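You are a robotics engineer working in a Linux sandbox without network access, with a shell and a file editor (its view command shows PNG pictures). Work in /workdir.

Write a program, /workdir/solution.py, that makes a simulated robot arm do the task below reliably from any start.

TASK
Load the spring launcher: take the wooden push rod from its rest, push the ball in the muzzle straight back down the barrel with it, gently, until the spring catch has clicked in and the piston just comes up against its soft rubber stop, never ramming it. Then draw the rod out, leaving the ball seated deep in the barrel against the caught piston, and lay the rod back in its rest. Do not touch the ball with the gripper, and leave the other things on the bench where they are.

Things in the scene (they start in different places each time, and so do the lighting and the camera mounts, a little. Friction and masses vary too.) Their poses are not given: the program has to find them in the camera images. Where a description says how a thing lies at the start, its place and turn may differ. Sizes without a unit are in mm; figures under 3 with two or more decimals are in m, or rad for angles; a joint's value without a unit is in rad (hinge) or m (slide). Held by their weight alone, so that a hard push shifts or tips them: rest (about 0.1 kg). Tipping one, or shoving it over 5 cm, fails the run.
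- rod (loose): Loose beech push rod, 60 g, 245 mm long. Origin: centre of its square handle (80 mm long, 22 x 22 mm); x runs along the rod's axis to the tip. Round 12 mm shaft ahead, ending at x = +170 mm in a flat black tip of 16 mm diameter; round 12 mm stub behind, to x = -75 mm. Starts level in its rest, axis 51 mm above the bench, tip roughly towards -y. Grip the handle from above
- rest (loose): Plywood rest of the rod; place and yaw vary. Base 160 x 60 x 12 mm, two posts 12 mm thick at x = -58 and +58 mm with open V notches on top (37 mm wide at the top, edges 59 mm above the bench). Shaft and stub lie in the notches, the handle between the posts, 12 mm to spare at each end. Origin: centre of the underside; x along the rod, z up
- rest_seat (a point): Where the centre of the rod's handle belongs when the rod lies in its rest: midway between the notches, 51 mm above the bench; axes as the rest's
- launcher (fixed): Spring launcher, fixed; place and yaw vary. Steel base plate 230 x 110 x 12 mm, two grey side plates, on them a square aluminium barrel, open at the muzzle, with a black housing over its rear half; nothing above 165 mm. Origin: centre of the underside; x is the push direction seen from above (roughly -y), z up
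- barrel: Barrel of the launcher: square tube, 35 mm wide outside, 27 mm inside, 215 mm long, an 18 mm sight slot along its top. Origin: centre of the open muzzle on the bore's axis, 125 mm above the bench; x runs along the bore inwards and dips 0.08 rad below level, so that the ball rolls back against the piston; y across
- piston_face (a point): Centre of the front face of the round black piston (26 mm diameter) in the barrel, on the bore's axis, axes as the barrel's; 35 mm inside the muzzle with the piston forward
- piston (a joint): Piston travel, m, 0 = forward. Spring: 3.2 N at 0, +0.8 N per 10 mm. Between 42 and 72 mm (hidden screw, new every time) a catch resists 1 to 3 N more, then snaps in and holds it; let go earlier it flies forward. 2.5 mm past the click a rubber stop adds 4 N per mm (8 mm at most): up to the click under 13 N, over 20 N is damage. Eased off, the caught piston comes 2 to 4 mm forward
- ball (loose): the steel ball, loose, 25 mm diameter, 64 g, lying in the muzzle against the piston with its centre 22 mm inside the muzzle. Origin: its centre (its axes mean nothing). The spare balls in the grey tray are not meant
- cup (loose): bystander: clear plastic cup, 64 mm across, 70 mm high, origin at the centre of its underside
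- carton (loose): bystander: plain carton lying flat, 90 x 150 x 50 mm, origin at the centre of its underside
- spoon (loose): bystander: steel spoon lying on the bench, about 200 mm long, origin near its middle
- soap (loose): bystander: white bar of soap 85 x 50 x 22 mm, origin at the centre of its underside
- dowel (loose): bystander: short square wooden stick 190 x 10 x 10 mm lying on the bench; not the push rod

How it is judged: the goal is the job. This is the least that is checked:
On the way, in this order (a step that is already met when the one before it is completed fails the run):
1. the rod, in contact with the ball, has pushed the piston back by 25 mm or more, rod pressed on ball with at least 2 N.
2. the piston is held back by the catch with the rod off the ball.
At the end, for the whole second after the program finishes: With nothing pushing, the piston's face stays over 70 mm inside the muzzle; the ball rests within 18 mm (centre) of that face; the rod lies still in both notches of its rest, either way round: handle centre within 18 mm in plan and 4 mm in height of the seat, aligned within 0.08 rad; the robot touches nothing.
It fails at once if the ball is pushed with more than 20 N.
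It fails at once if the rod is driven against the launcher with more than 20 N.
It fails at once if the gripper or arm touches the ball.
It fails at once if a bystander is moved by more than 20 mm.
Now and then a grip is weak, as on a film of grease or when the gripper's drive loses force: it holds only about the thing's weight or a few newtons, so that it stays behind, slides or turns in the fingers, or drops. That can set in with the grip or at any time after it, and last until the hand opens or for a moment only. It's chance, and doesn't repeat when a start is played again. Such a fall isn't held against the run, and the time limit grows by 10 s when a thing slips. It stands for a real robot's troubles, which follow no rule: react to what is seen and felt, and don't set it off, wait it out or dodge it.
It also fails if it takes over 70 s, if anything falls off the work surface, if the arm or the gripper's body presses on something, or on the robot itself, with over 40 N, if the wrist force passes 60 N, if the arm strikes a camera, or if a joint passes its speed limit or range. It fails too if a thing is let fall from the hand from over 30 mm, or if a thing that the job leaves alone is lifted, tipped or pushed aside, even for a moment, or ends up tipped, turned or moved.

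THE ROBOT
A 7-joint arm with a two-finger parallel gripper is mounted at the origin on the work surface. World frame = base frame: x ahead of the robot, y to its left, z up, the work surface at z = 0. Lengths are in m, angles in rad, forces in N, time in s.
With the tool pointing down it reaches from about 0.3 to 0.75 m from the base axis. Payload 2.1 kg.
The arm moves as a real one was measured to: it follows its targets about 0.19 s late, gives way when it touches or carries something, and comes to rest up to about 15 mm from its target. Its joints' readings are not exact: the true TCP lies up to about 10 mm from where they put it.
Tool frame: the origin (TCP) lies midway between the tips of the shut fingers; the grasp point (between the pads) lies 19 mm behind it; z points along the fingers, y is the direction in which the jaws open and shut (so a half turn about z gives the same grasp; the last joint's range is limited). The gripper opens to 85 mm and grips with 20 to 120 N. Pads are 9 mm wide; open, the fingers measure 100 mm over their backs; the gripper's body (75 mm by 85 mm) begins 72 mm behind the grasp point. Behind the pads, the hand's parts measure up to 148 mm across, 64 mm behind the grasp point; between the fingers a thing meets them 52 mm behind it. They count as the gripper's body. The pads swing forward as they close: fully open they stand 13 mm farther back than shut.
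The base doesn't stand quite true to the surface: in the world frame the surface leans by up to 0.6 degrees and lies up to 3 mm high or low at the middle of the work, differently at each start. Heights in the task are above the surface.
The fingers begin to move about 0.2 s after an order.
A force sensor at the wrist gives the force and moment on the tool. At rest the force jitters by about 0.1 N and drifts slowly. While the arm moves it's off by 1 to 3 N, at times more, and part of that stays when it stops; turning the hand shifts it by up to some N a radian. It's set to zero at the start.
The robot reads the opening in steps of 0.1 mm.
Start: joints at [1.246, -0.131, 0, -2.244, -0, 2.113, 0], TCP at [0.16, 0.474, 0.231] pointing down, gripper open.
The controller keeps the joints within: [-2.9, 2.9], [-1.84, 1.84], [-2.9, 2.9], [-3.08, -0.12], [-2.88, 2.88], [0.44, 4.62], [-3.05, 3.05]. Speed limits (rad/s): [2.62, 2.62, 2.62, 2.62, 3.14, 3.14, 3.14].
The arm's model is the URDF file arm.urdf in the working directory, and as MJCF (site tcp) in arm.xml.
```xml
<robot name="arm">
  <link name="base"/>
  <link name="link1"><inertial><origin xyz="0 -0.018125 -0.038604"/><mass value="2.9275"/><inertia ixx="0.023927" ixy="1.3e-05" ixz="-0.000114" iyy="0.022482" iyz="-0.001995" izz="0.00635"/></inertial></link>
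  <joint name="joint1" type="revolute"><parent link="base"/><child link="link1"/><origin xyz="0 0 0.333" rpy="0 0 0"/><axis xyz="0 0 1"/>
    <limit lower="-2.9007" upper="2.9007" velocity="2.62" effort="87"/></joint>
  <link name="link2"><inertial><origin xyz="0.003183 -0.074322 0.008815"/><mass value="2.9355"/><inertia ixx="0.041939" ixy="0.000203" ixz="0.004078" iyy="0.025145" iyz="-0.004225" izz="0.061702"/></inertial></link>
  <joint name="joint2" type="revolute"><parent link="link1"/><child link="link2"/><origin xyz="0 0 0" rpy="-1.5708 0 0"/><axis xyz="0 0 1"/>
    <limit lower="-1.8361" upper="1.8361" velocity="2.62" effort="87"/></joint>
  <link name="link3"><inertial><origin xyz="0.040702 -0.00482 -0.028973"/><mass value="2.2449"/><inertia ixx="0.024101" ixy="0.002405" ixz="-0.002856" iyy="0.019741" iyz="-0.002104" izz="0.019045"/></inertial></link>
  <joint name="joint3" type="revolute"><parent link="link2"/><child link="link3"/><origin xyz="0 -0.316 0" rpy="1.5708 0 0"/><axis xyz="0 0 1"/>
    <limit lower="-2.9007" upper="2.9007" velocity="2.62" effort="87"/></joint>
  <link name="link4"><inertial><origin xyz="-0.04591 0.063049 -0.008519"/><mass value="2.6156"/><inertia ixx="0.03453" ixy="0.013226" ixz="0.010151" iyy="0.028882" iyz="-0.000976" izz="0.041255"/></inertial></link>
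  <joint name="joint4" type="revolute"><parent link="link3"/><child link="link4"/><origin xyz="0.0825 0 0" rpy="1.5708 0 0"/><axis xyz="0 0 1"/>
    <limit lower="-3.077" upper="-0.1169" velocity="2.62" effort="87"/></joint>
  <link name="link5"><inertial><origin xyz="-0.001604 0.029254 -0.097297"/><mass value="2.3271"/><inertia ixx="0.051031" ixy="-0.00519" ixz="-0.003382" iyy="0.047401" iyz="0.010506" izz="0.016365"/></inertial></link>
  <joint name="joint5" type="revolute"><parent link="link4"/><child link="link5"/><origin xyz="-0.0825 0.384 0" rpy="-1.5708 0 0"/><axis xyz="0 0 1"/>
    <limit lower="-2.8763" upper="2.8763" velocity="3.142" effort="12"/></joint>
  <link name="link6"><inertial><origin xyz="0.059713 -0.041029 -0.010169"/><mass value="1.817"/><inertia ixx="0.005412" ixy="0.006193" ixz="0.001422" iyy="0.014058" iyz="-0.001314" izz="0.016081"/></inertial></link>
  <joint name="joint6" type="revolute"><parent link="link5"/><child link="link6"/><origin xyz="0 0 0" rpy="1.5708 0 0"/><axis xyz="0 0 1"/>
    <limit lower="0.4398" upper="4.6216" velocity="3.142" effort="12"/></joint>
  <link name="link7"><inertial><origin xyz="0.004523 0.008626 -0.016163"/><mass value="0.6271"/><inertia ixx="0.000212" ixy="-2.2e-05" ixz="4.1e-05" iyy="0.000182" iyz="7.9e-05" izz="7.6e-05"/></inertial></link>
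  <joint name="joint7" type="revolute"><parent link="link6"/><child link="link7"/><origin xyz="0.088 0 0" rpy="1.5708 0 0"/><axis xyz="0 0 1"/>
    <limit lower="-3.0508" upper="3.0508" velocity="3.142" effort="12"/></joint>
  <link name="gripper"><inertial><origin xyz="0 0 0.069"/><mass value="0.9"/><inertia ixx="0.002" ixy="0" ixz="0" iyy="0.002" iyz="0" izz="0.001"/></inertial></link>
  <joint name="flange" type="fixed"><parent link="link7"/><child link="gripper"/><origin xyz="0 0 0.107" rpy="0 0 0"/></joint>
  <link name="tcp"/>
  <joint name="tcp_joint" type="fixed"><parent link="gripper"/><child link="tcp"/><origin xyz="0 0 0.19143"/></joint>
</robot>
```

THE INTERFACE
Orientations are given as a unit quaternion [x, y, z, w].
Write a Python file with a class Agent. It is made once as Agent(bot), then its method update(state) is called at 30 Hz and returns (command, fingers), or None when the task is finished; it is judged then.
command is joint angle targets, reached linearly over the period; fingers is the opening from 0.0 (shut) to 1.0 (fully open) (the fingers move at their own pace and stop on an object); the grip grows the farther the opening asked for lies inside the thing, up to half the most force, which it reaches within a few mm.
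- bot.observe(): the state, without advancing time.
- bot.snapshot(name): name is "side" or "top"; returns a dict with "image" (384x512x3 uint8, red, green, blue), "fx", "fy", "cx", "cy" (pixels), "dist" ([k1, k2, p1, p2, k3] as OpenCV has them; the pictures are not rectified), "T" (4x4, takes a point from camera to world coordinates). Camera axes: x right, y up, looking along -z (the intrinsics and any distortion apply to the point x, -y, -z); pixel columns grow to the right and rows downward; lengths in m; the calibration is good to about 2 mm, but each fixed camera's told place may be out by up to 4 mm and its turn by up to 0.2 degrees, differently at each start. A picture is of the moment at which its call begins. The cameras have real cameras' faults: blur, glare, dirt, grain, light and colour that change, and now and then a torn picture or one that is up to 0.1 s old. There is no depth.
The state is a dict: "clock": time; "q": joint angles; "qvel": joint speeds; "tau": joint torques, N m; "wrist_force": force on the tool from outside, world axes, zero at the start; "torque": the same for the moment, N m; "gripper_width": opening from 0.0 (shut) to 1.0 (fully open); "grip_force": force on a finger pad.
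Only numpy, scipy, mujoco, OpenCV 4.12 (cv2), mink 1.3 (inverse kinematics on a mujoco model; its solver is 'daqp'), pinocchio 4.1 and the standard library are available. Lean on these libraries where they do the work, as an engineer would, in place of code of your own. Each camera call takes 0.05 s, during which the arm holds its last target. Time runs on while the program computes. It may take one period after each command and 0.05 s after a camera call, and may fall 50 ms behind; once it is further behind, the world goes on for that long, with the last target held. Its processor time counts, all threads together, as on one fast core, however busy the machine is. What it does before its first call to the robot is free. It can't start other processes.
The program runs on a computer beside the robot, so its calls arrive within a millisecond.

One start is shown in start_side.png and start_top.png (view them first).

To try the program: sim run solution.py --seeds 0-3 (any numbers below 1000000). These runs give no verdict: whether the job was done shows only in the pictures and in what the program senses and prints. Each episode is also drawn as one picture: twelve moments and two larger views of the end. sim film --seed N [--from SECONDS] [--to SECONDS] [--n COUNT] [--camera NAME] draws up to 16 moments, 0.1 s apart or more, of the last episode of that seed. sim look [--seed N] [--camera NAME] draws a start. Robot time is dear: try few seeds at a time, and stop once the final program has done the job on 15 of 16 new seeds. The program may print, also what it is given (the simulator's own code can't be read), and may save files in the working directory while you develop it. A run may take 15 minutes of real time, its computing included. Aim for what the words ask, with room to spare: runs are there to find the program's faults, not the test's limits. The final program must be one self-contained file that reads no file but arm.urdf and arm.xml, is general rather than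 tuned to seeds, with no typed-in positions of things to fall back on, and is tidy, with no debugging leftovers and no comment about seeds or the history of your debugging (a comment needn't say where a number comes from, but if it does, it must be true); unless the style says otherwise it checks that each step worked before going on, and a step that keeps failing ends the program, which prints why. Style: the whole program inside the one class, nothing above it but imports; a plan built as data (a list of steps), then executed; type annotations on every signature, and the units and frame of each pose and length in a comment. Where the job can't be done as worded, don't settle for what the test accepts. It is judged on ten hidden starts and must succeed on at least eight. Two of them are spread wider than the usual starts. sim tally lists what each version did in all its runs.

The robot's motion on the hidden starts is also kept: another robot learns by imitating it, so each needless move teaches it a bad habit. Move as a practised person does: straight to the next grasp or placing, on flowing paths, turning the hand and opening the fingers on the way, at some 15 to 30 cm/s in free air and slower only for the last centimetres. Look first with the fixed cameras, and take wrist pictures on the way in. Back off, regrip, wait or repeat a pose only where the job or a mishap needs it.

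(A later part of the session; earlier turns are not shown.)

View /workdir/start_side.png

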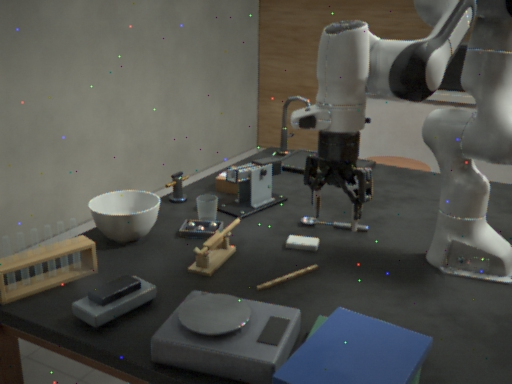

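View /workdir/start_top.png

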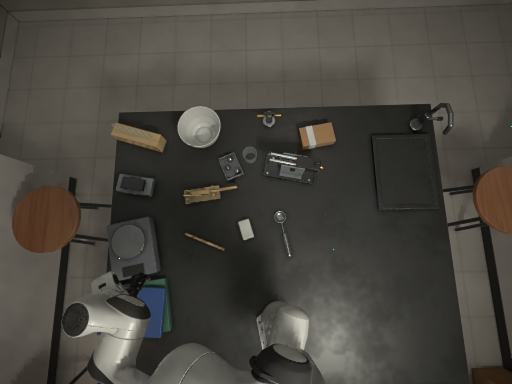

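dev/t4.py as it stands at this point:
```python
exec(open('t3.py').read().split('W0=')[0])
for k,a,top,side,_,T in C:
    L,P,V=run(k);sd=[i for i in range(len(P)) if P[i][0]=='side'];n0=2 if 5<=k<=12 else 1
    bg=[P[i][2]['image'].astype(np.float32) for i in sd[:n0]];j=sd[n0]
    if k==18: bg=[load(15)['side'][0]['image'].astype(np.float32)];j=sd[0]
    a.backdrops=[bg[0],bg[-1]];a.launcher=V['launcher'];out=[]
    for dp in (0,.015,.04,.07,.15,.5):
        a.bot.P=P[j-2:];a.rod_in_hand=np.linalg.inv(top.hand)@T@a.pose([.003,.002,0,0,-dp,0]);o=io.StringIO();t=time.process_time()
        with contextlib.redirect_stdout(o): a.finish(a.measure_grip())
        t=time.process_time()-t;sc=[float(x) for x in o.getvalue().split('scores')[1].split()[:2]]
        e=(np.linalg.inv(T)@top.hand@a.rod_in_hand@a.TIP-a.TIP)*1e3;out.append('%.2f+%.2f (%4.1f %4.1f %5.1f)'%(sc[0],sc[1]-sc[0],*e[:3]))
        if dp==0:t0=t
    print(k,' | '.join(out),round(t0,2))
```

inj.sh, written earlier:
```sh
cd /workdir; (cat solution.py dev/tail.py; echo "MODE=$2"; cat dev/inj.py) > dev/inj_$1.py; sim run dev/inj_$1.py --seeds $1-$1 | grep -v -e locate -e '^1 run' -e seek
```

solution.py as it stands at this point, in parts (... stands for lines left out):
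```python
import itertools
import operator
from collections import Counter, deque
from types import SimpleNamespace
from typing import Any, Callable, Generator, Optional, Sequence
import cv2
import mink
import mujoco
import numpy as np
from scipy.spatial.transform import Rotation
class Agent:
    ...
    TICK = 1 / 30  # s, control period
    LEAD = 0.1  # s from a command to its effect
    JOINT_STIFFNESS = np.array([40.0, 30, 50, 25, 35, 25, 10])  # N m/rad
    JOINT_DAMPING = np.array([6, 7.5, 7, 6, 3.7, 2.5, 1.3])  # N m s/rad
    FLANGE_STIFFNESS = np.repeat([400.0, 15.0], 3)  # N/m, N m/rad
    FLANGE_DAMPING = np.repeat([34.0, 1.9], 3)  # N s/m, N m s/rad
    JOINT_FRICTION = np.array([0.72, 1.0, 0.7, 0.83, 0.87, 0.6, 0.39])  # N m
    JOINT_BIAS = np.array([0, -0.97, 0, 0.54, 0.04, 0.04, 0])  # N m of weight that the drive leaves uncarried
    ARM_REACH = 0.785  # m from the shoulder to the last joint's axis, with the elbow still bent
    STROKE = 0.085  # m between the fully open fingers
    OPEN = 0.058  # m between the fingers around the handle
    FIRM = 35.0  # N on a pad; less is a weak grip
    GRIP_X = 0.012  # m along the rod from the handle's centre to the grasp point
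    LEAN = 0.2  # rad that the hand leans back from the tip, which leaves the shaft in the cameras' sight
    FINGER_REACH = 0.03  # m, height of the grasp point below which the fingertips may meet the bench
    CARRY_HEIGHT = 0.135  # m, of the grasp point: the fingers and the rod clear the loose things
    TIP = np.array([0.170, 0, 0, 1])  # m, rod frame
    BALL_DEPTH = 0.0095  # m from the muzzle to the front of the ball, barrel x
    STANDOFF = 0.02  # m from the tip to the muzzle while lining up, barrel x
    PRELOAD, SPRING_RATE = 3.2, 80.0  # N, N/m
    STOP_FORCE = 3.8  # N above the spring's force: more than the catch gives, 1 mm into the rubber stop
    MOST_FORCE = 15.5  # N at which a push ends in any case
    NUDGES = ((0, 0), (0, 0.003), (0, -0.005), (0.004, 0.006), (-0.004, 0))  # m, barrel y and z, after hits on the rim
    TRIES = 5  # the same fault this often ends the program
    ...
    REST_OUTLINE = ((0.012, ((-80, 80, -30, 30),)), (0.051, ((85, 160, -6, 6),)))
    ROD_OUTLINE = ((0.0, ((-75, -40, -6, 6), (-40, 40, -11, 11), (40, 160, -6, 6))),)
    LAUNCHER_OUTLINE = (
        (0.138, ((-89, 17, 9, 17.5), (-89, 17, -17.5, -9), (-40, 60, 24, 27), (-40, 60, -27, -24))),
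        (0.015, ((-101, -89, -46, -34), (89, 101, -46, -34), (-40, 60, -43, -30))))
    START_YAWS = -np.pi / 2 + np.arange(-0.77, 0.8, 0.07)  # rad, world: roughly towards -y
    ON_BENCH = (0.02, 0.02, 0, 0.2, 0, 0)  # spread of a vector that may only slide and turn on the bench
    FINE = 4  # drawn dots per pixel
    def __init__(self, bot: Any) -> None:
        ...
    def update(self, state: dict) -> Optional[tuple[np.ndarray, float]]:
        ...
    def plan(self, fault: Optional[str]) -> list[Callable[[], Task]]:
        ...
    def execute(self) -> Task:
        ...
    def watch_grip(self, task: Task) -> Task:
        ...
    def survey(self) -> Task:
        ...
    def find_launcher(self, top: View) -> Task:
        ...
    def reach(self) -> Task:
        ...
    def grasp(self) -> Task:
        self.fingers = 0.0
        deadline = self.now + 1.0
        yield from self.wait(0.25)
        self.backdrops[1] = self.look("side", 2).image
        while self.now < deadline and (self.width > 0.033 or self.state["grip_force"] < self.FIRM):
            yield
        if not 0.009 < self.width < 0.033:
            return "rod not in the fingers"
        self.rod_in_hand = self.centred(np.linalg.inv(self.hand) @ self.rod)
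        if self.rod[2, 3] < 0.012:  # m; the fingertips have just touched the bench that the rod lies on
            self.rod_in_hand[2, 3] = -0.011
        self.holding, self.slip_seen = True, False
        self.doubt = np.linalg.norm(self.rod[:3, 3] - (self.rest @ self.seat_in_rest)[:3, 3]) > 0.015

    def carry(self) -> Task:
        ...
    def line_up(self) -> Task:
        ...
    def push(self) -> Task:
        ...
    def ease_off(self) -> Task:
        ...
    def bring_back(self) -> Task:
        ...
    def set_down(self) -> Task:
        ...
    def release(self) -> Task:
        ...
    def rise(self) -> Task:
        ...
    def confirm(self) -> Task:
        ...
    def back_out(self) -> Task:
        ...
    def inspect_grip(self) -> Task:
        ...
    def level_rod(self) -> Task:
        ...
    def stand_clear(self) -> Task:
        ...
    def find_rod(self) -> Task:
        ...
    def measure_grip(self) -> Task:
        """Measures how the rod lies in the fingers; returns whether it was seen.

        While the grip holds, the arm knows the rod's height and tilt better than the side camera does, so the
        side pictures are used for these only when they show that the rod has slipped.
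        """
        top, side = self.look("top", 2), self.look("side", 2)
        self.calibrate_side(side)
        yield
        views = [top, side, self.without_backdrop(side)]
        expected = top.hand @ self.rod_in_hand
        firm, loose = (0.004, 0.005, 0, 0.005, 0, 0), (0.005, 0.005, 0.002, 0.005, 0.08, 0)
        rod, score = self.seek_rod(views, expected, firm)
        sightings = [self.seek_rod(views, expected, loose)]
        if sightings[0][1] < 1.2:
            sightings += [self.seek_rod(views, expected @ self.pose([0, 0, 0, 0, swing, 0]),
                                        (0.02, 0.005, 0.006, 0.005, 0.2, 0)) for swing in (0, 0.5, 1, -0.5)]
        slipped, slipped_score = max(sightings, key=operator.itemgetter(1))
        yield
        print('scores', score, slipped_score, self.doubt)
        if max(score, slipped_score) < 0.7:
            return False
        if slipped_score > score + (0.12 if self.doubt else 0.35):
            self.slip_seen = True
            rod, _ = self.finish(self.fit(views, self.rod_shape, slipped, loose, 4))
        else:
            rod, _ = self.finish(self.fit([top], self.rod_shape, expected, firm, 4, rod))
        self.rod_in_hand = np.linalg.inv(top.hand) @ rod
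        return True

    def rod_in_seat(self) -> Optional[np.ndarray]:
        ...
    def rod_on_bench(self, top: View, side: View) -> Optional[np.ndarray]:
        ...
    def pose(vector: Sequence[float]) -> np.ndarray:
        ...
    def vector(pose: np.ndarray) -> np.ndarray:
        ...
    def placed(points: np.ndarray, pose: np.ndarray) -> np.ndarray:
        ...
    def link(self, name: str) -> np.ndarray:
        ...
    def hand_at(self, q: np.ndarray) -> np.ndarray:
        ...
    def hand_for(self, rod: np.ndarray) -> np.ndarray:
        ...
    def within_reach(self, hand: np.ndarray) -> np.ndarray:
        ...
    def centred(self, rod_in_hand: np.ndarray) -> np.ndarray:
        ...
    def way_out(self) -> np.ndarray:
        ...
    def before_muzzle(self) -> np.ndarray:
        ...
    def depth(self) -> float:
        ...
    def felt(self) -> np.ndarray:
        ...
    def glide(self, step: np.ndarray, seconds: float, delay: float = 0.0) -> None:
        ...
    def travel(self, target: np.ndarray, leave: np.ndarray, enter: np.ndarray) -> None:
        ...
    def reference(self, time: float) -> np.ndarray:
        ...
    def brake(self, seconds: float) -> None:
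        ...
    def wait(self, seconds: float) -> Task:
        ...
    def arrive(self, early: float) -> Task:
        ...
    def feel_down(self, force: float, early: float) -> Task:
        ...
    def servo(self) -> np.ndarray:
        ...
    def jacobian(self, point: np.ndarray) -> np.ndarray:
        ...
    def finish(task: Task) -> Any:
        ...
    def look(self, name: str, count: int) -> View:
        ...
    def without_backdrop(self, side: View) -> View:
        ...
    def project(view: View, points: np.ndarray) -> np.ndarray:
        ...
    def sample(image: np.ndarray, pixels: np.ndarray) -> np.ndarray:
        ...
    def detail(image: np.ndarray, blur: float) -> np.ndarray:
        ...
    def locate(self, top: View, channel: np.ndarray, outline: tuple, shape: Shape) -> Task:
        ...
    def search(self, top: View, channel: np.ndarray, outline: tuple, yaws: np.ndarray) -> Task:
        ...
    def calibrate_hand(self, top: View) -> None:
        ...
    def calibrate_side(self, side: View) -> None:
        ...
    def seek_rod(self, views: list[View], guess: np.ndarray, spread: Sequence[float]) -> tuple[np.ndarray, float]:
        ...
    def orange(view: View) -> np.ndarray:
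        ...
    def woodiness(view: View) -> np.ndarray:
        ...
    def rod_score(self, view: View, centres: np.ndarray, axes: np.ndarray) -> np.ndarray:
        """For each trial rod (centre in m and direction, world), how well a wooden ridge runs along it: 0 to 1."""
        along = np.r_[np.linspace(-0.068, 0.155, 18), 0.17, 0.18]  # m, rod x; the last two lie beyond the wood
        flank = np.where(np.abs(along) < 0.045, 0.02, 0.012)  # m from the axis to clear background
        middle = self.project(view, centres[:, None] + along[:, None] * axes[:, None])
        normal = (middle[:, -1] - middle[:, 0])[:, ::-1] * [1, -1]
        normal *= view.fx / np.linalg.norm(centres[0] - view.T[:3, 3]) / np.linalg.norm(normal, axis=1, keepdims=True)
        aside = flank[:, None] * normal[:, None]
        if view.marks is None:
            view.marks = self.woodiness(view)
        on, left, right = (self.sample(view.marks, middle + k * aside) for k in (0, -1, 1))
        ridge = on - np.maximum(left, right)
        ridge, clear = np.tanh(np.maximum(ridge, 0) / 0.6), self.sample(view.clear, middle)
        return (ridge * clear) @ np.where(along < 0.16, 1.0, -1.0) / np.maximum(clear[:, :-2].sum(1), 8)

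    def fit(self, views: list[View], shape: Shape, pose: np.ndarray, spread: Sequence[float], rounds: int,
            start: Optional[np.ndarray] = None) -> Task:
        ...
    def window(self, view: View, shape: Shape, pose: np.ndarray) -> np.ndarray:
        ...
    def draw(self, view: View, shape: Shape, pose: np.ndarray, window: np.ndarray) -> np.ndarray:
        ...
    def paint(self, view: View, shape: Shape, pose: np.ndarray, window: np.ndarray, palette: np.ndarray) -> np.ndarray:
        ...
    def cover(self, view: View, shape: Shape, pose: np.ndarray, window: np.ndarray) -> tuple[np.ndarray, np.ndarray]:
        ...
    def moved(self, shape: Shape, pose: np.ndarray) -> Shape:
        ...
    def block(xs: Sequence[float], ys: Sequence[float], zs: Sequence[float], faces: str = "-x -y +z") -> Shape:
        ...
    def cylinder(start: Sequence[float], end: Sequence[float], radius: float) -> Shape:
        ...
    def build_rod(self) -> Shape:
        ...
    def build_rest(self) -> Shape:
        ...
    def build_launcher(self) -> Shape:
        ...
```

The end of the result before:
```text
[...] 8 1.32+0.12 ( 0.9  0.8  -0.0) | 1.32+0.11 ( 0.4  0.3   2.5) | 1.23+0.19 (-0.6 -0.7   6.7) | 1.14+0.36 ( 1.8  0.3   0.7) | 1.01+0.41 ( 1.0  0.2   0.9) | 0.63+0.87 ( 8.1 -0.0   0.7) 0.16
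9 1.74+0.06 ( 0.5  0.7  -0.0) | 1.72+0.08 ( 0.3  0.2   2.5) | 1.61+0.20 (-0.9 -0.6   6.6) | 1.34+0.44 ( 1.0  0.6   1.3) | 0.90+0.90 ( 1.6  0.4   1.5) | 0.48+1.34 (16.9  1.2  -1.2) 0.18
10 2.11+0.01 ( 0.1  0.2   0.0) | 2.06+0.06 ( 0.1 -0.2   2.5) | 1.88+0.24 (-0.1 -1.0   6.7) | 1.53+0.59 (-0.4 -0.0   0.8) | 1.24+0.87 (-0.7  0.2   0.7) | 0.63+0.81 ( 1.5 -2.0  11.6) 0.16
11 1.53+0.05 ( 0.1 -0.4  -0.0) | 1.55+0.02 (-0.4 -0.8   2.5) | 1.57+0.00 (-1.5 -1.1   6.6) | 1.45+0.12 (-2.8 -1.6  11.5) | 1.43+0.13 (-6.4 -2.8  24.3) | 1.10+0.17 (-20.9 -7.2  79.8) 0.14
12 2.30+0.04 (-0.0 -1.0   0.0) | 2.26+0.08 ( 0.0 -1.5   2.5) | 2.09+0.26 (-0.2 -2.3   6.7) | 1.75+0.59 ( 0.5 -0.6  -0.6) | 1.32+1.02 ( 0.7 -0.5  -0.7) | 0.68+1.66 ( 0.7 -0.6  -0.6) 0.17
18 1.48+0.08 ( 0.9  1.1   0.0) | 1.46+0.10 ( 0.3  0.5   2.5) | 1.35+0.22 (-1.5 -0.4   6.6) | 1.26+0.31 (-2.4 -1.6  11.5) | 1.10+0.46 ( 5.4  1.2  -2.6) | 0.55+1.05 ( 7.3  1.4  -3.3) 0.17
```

```bash
cd /workdir; cat > dev/e7.py <<'E'
exec(open('dev/e1.py').read())
rep("if sightings[0][1] < 1.2:","if score < 1.2:")
rep("(0.12 if self.doubt else 0.35)","(0.14 if self.doubt else 0.27)")
rep("np.r_[np.linspace(-0.068, 0.155, 18), 0.17, 0.18]  # m, rod x; the last two lie beyond the wood","np.r_[np.linspace(-0.068, 0.152, 18), -0.088, 0.168, 0.176]  # m, rod x; the last three lie off the wood")
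rep("(ridge * clear) @ np.where(along < 0.16, 1.0, -1.0) / np.maximum(clear[:, :-2].sum(1), 8)","(ridge * clear) @ np.repeat([1.0, -1.0], [18, 3]) / np.maximum(clear[:, :18].sum(1), 8)")
rep("            self.slip_seen = True\n","            self.slip_seen = True\n            slipped, _ = self.seek_rod(views, slipped, (0.012, 0.003, 0.003, 0.004, 0.03, 0))\n")
save()
E
python dev/e7.py; cd dev; OMP_NUM_THREADS=1 python t4.py; cd ..;  bash dev/inj.sh 15 "('line_up',0,99,21.88)" > dev/o3 & bash dev/inj.sh 16 "('bring_back',1.3,.3,30)" > dev/o2 & bash dev/inj.sh 17 "('push',1.2,99,21.8)" > dev/o1 & wait; cat dev/o1 dev/o2 dev/o3
```

```text
3 1.83+0.20 ( 6.2  1.3   0.0) | 1.83+0.18 ( 6.1  1.0   2.6) | 1.65+0.31 ( 7.3  0.6   1.9) | 1.41+0.72 ( 7.9  0.8   1.7) | 0.92+1.27 ( 8.5  1.2   1.4) | 0.85+1.33 ( 8.2  1.5   1.2) 0.18
4 1.89+0.01 (-1.8 -1.5   0.0) | 1.89+0.00 (-2.0 -2.0   2.5) | 1.72+0.18 (-2.8 -2.8   6.6) | 1.36+0.53 ( 9.3 -1.0  -1.8) | 1.08+0.85 ( 8.1 -1.3  -1.4) | 0.35+1.57 ( 8.7 -1.3  -1.5) 0.18
5 2.44+0.02 ( 1.5 -0.3   0.0) | 2.43+0.02 ( 1.3 -0.5   2.5) | 2.26+0.20 ( 0.7 -0.9   6.7) | 1.87+0.58 ( 0.8 -0.3   0.7) | 1.42+1.03 ( 0.4 -0.2   0.6) | 0.97+1.47 ( 0.0 -0.4   0.8) 0.15
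6 1.96+0.01 ( 2.1  1.4   0.0) | 1.89+0.08 ( 2.1  1.0   2.5) | 1.71+0.27 ( 0.1  0.9   2.9) | 1.50+0.47 ( 0.3  1.0   3.1) | 1.08+0.89 ( 0.8  0.9   3.1) | 0.83+1.14 ( 8.7  0.5   6.2) 0.18
7 1.32+0.10 (-0.8  0.1   0.0) | 1.32+0.12 (-1.7 -0.4   2.5) | 1.33+0.09 (-2.0 -1.1   6.6) | 1.16+0.28 ( 4.2  0.5  -1.5) | 0.99+0.44 ( 2.8  0.3   0.0) | 0.46+0.98 ( 4.0  0.3  -1.0) 0.21
8 1.23+0.15 ( 0.4  0.7  -0.0) | 1.23+0.14 (-0.0  0.2   2.5) | 1.23+0.15 (-0.7 -0.8   6.7) | 1.15+0.28 ( 3.8  0.4   0.4) | 1.00+0.42 ( 4.9  0.5   0.5) | 0.64+0.80 ( 4.2  0.3   0.7) 0.13
9 1.72+0.10 ( 0.6  0.7  -0.0) | 1.71+0.10 ( 0.3  0.3   2.5) | 1.61+0.12 (-0.8 -0.6   6.7) | 1.34+0.41 ( 3.4 -0.3   2.6) | 0.93+0.90 ( 2.5  0.1   1.8) | 0.48+1.32 ( 2.7  0.4   1.3) 0.18
10 2.11+-0.00 ( 0.1  0.3   0.0) | 2.05+0.05 ( 0.1 -0.1   2.5) | 1.87+0.23 ( 0.0 -1.0   6.7) | 1.53+0.58 (-0.2 -0.0   0.9) | 1.27+0.82 (-0.5  0.1   0.8) | 0.62+1.47 ( 0.0 -0.0   0.9) 0.19
11 1.45+0.11 ( 0.2 -0.5  -0.0) | 1.48+0.06 (-0.4 -0.8   2.5) | 1.52+0.02 (-1.6 -1.1   6.6) | 1.44+0.11 (-3.0 -1.6  11.5) | 1.45+0.09 (-6.5 -2.7  24.3) | 1.13+0.44 (-7.6 -3.6  26.9) 0.12
12 2.29+0.04 (-0.1 -0.9   0.0) | 2.26+0.07 ( 0.1 -1.4   2.5) | 2.09+0.25 (-0.1 -2.4   6.7) | 1.76+0.58 ( 1.1 -0.5  -0.7) | 1.31+1.02 ( 1.2 -0.5  -0.7) | 0.69+1.64 ( 1.0 -0.3  -0.7) 0.15
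18 1.48+0.09 ( 1.1  1.0  -0.0) | 1.45+0.11 ( 0.6  0.5   2.5) | 1.31+0.27 (-0.5 -0.4   6.7) | 1.21+0.35 ( 4.5  1.5  -3.0) | 1.12+0.52 (10.3  1.8  -3.2) | 0.57+1.07 (11.0  1.6  -3.2) 0.18
seed 17: ran (34.84 s, 0.33 s of it while the program computed)
  peaks (forces smoothed over 0.04 s; joint_speed as a share of its limit): {'wrist_N': 13.3, 'joint_speed': 0.3}
  printed:
    cap [-0.01   0.003  0.   ] 0.45583338
    side [-0.86 -1.89] 0.68954635
    scores 1.9487135329206164 2.1591319952470562 False
    grip [-1.380e-02  2.100e-03  3.500e-03  1.000e-04  1.999e-01  0.000e+00]
    INJECT 7.24
    touch 0.011794317744240085
    9.7 s, push: rod slid under the push
    side [-0.81 -1.89] 0.70145935
    scores 1.77296019738747 1.9656377314693398 True
    down True 0.015179662317204634
    14.9 s, set_down: rod met the rest early
    side [-0.82 -1.9 ] 0.73165214
    scores 0.7813231727917387 1.0977170891808052 True
    down True 0.014322648900654641
    inject ends 17.26 grip 4.002470411360264 21.78548009367681
    seat [-0.0065  0.0046  0.005  -0.0275  0.0446  0.    ] 0.7789973634330986
    cap [0. 0. 0.] 0.47506648
    side [-0.84 -1.91] 0.6894078
    scores 1.3369323913421896 1.6217524732152622 False
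    grip [-0.0217  0.003   0.0186  0.0033  0.3019  0.0012]
    touch 0.015241602812713695
    stop 0.06520583131241524 12.364102440331019 -0.004044989018800571
    eased -1.002875880261245
    down True 0.004523210134543737
    seat [ 0.0062  0.0093  0.0006  0.0167 -0.0482  0.    ] 1.0534402988474778
    33.5 s: the launcher is loaded and the rod is back in its rest.
    log 20
seed 17 drawn, picture: /workdir/pics/film_39_17.png
seed 16: ran (21.83 s, 0.15 s of it while the program computed)
  peaks (forces smoothed over 0.04 s; joint_speed as a share of its limit): {'wrist_N': 20.24, 'joint_speed': 0.3}
  printed:
    cap [-0.007 -0.004  0.   ] 0.47967416
    side [-2.17 -2.11] 0.7660935
    scores 1.6297365232894663 1.6624258345820837 False
    grip [-0.0103  0.0008  0.0031 -0.0048  0.1987 -0.0009]
    touch 0.007914034691145405
    stop 0.07240619840442476 12.79212308623772 -0.21841205366966188
    eased -0.46436545115989075
    INJECT 13.15
    inject ends 13.48 grip 0.0 29.93911007025761
    13.9 s, bring_back: rod not in the fingers
    seat [ 0.0108  0.0048  0.0003  0.0592 -0.0129  0.    ] 0.7232746196807258
    cap [-0.001  0.     0.   ] 0.54604644
    down False -0.002214504008193882
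    seat [ 0.0037  0.0061 -0.0001  0.0305 -0.0321  0.    ] 0.7558326554269745
    20.5 s: the launcher is loaded and the rod is back in its rest.
    log 19
seed 16 drawn, picture: /workdir/pics/film_38_16.png
seed 15: ran (62.21 s, 0.88 s of it while the program computed)
  peaks (forces smoothed over 0.04 s; joint_speed as a share of its limit): {'wrist_N': 18.57, 'joint_speed': 0.42}
  printed:
    cap [-0.005  0.003  0.   ] 0.55563956
    side [0.96 1.89] 0.7340833
    INJECT 6.13
    scores 1.226218806579709 1.6220255115379891 True
    grip [-0.0056  0.001   0.0036 -0.0023  0.2957 -0.0005]
    8.3 s, push: rod slid under the push
    side [0.95 1.86] 0.7370358
    scores 0.2829075742409461 1.6376424538612877 True
    down True 0.02084050793670486
    13.3 s, set_down: rod met the rest early
    side [0.96 1.85] 0.7415704
    scores 0.37724905662696184 1.038616119556309 True
    down True 0.005180444525467828
    inject ends 16.88 grip 9.741442527301842 21.912880562060884
    seat [-0.0049 -0.0008  0.0031 -0.0646  0.0398  0.    ] 0.6115666786030334
    cap [0. 0. 0.] 0.50216997
    side [0.94 1.85] 0.7364049
    scores 0.6701238252248408 1.275703423753536 False
    grip [-0.0231  0.0055  0.0151 -0.002   0.4987 -0.0018]
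    22.3 s, line_up: rod held askew
    down False 0.0005056263495896857
    seat [ 0.0011  0.0001  0.0005 -0.0067 -0.0105  0.    ] 0.7549278012527528
    cap [ 0.    -0.001  0.   ] 0.5297398
    side [0.94 1.85] 0.73570013
    scores 0.7764114468720638 1.3900098629658006 False
    grip [-0.009   0.0066  0.0032  0.0072  0.4607  0.0031]
    32.0 s, line_up: rod held askew
    down False 0.002255292676768633
    seat [-0.0043 -0.0003  0.0011  0.0043 -0.0099  0.    ] 0.7890445089226381
    cap [0. 0. 0.] 0.5239612
    side [0.94 1.86] 0.7343952
    scores 0.8005538608930591 1.4005688446470432 False
    grip [0.0009 0.0069 0.0011 0.0099 0.4745 0.006 ]
    41.6 s, line_up: rod held askew
    down True 0.00430490890542061
    seat [-0.0085 -0.0006  0.0031 -0.0064  0.0228  0.    ] 0.818386975551645
    cap [0. 0. 0.] 0.5321881
    side [0.94 1.85] 0.7350998
    scores 0.7807947829779651 1.3653594876329103 False
    grip [-0.0111  0.0059  0.0072  0.0093  0.4774  0.0034]
    51.2 s, line_up: rod held askew
    down False 0.001179269208147718
    seat [-0.0026  0.0003  0.0006  0.004   0.0012  0.    ] 0.8357921873587066
    cap [0. 0. 0.] 0.51243055
    side [0.95 1.86] 0.7345896
    scores 0.7525394656436725 1.3982800467767649 False
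    grip [-0.0138  0.0069  0.0066  0.004   0.464   0.0011]
    60.8 s, line_up: rod held askew
    Giving up: rod held askew, 5 times.
    log 21
seed 15 drawn, picture: /workdir/pics/film_37_15.png
```

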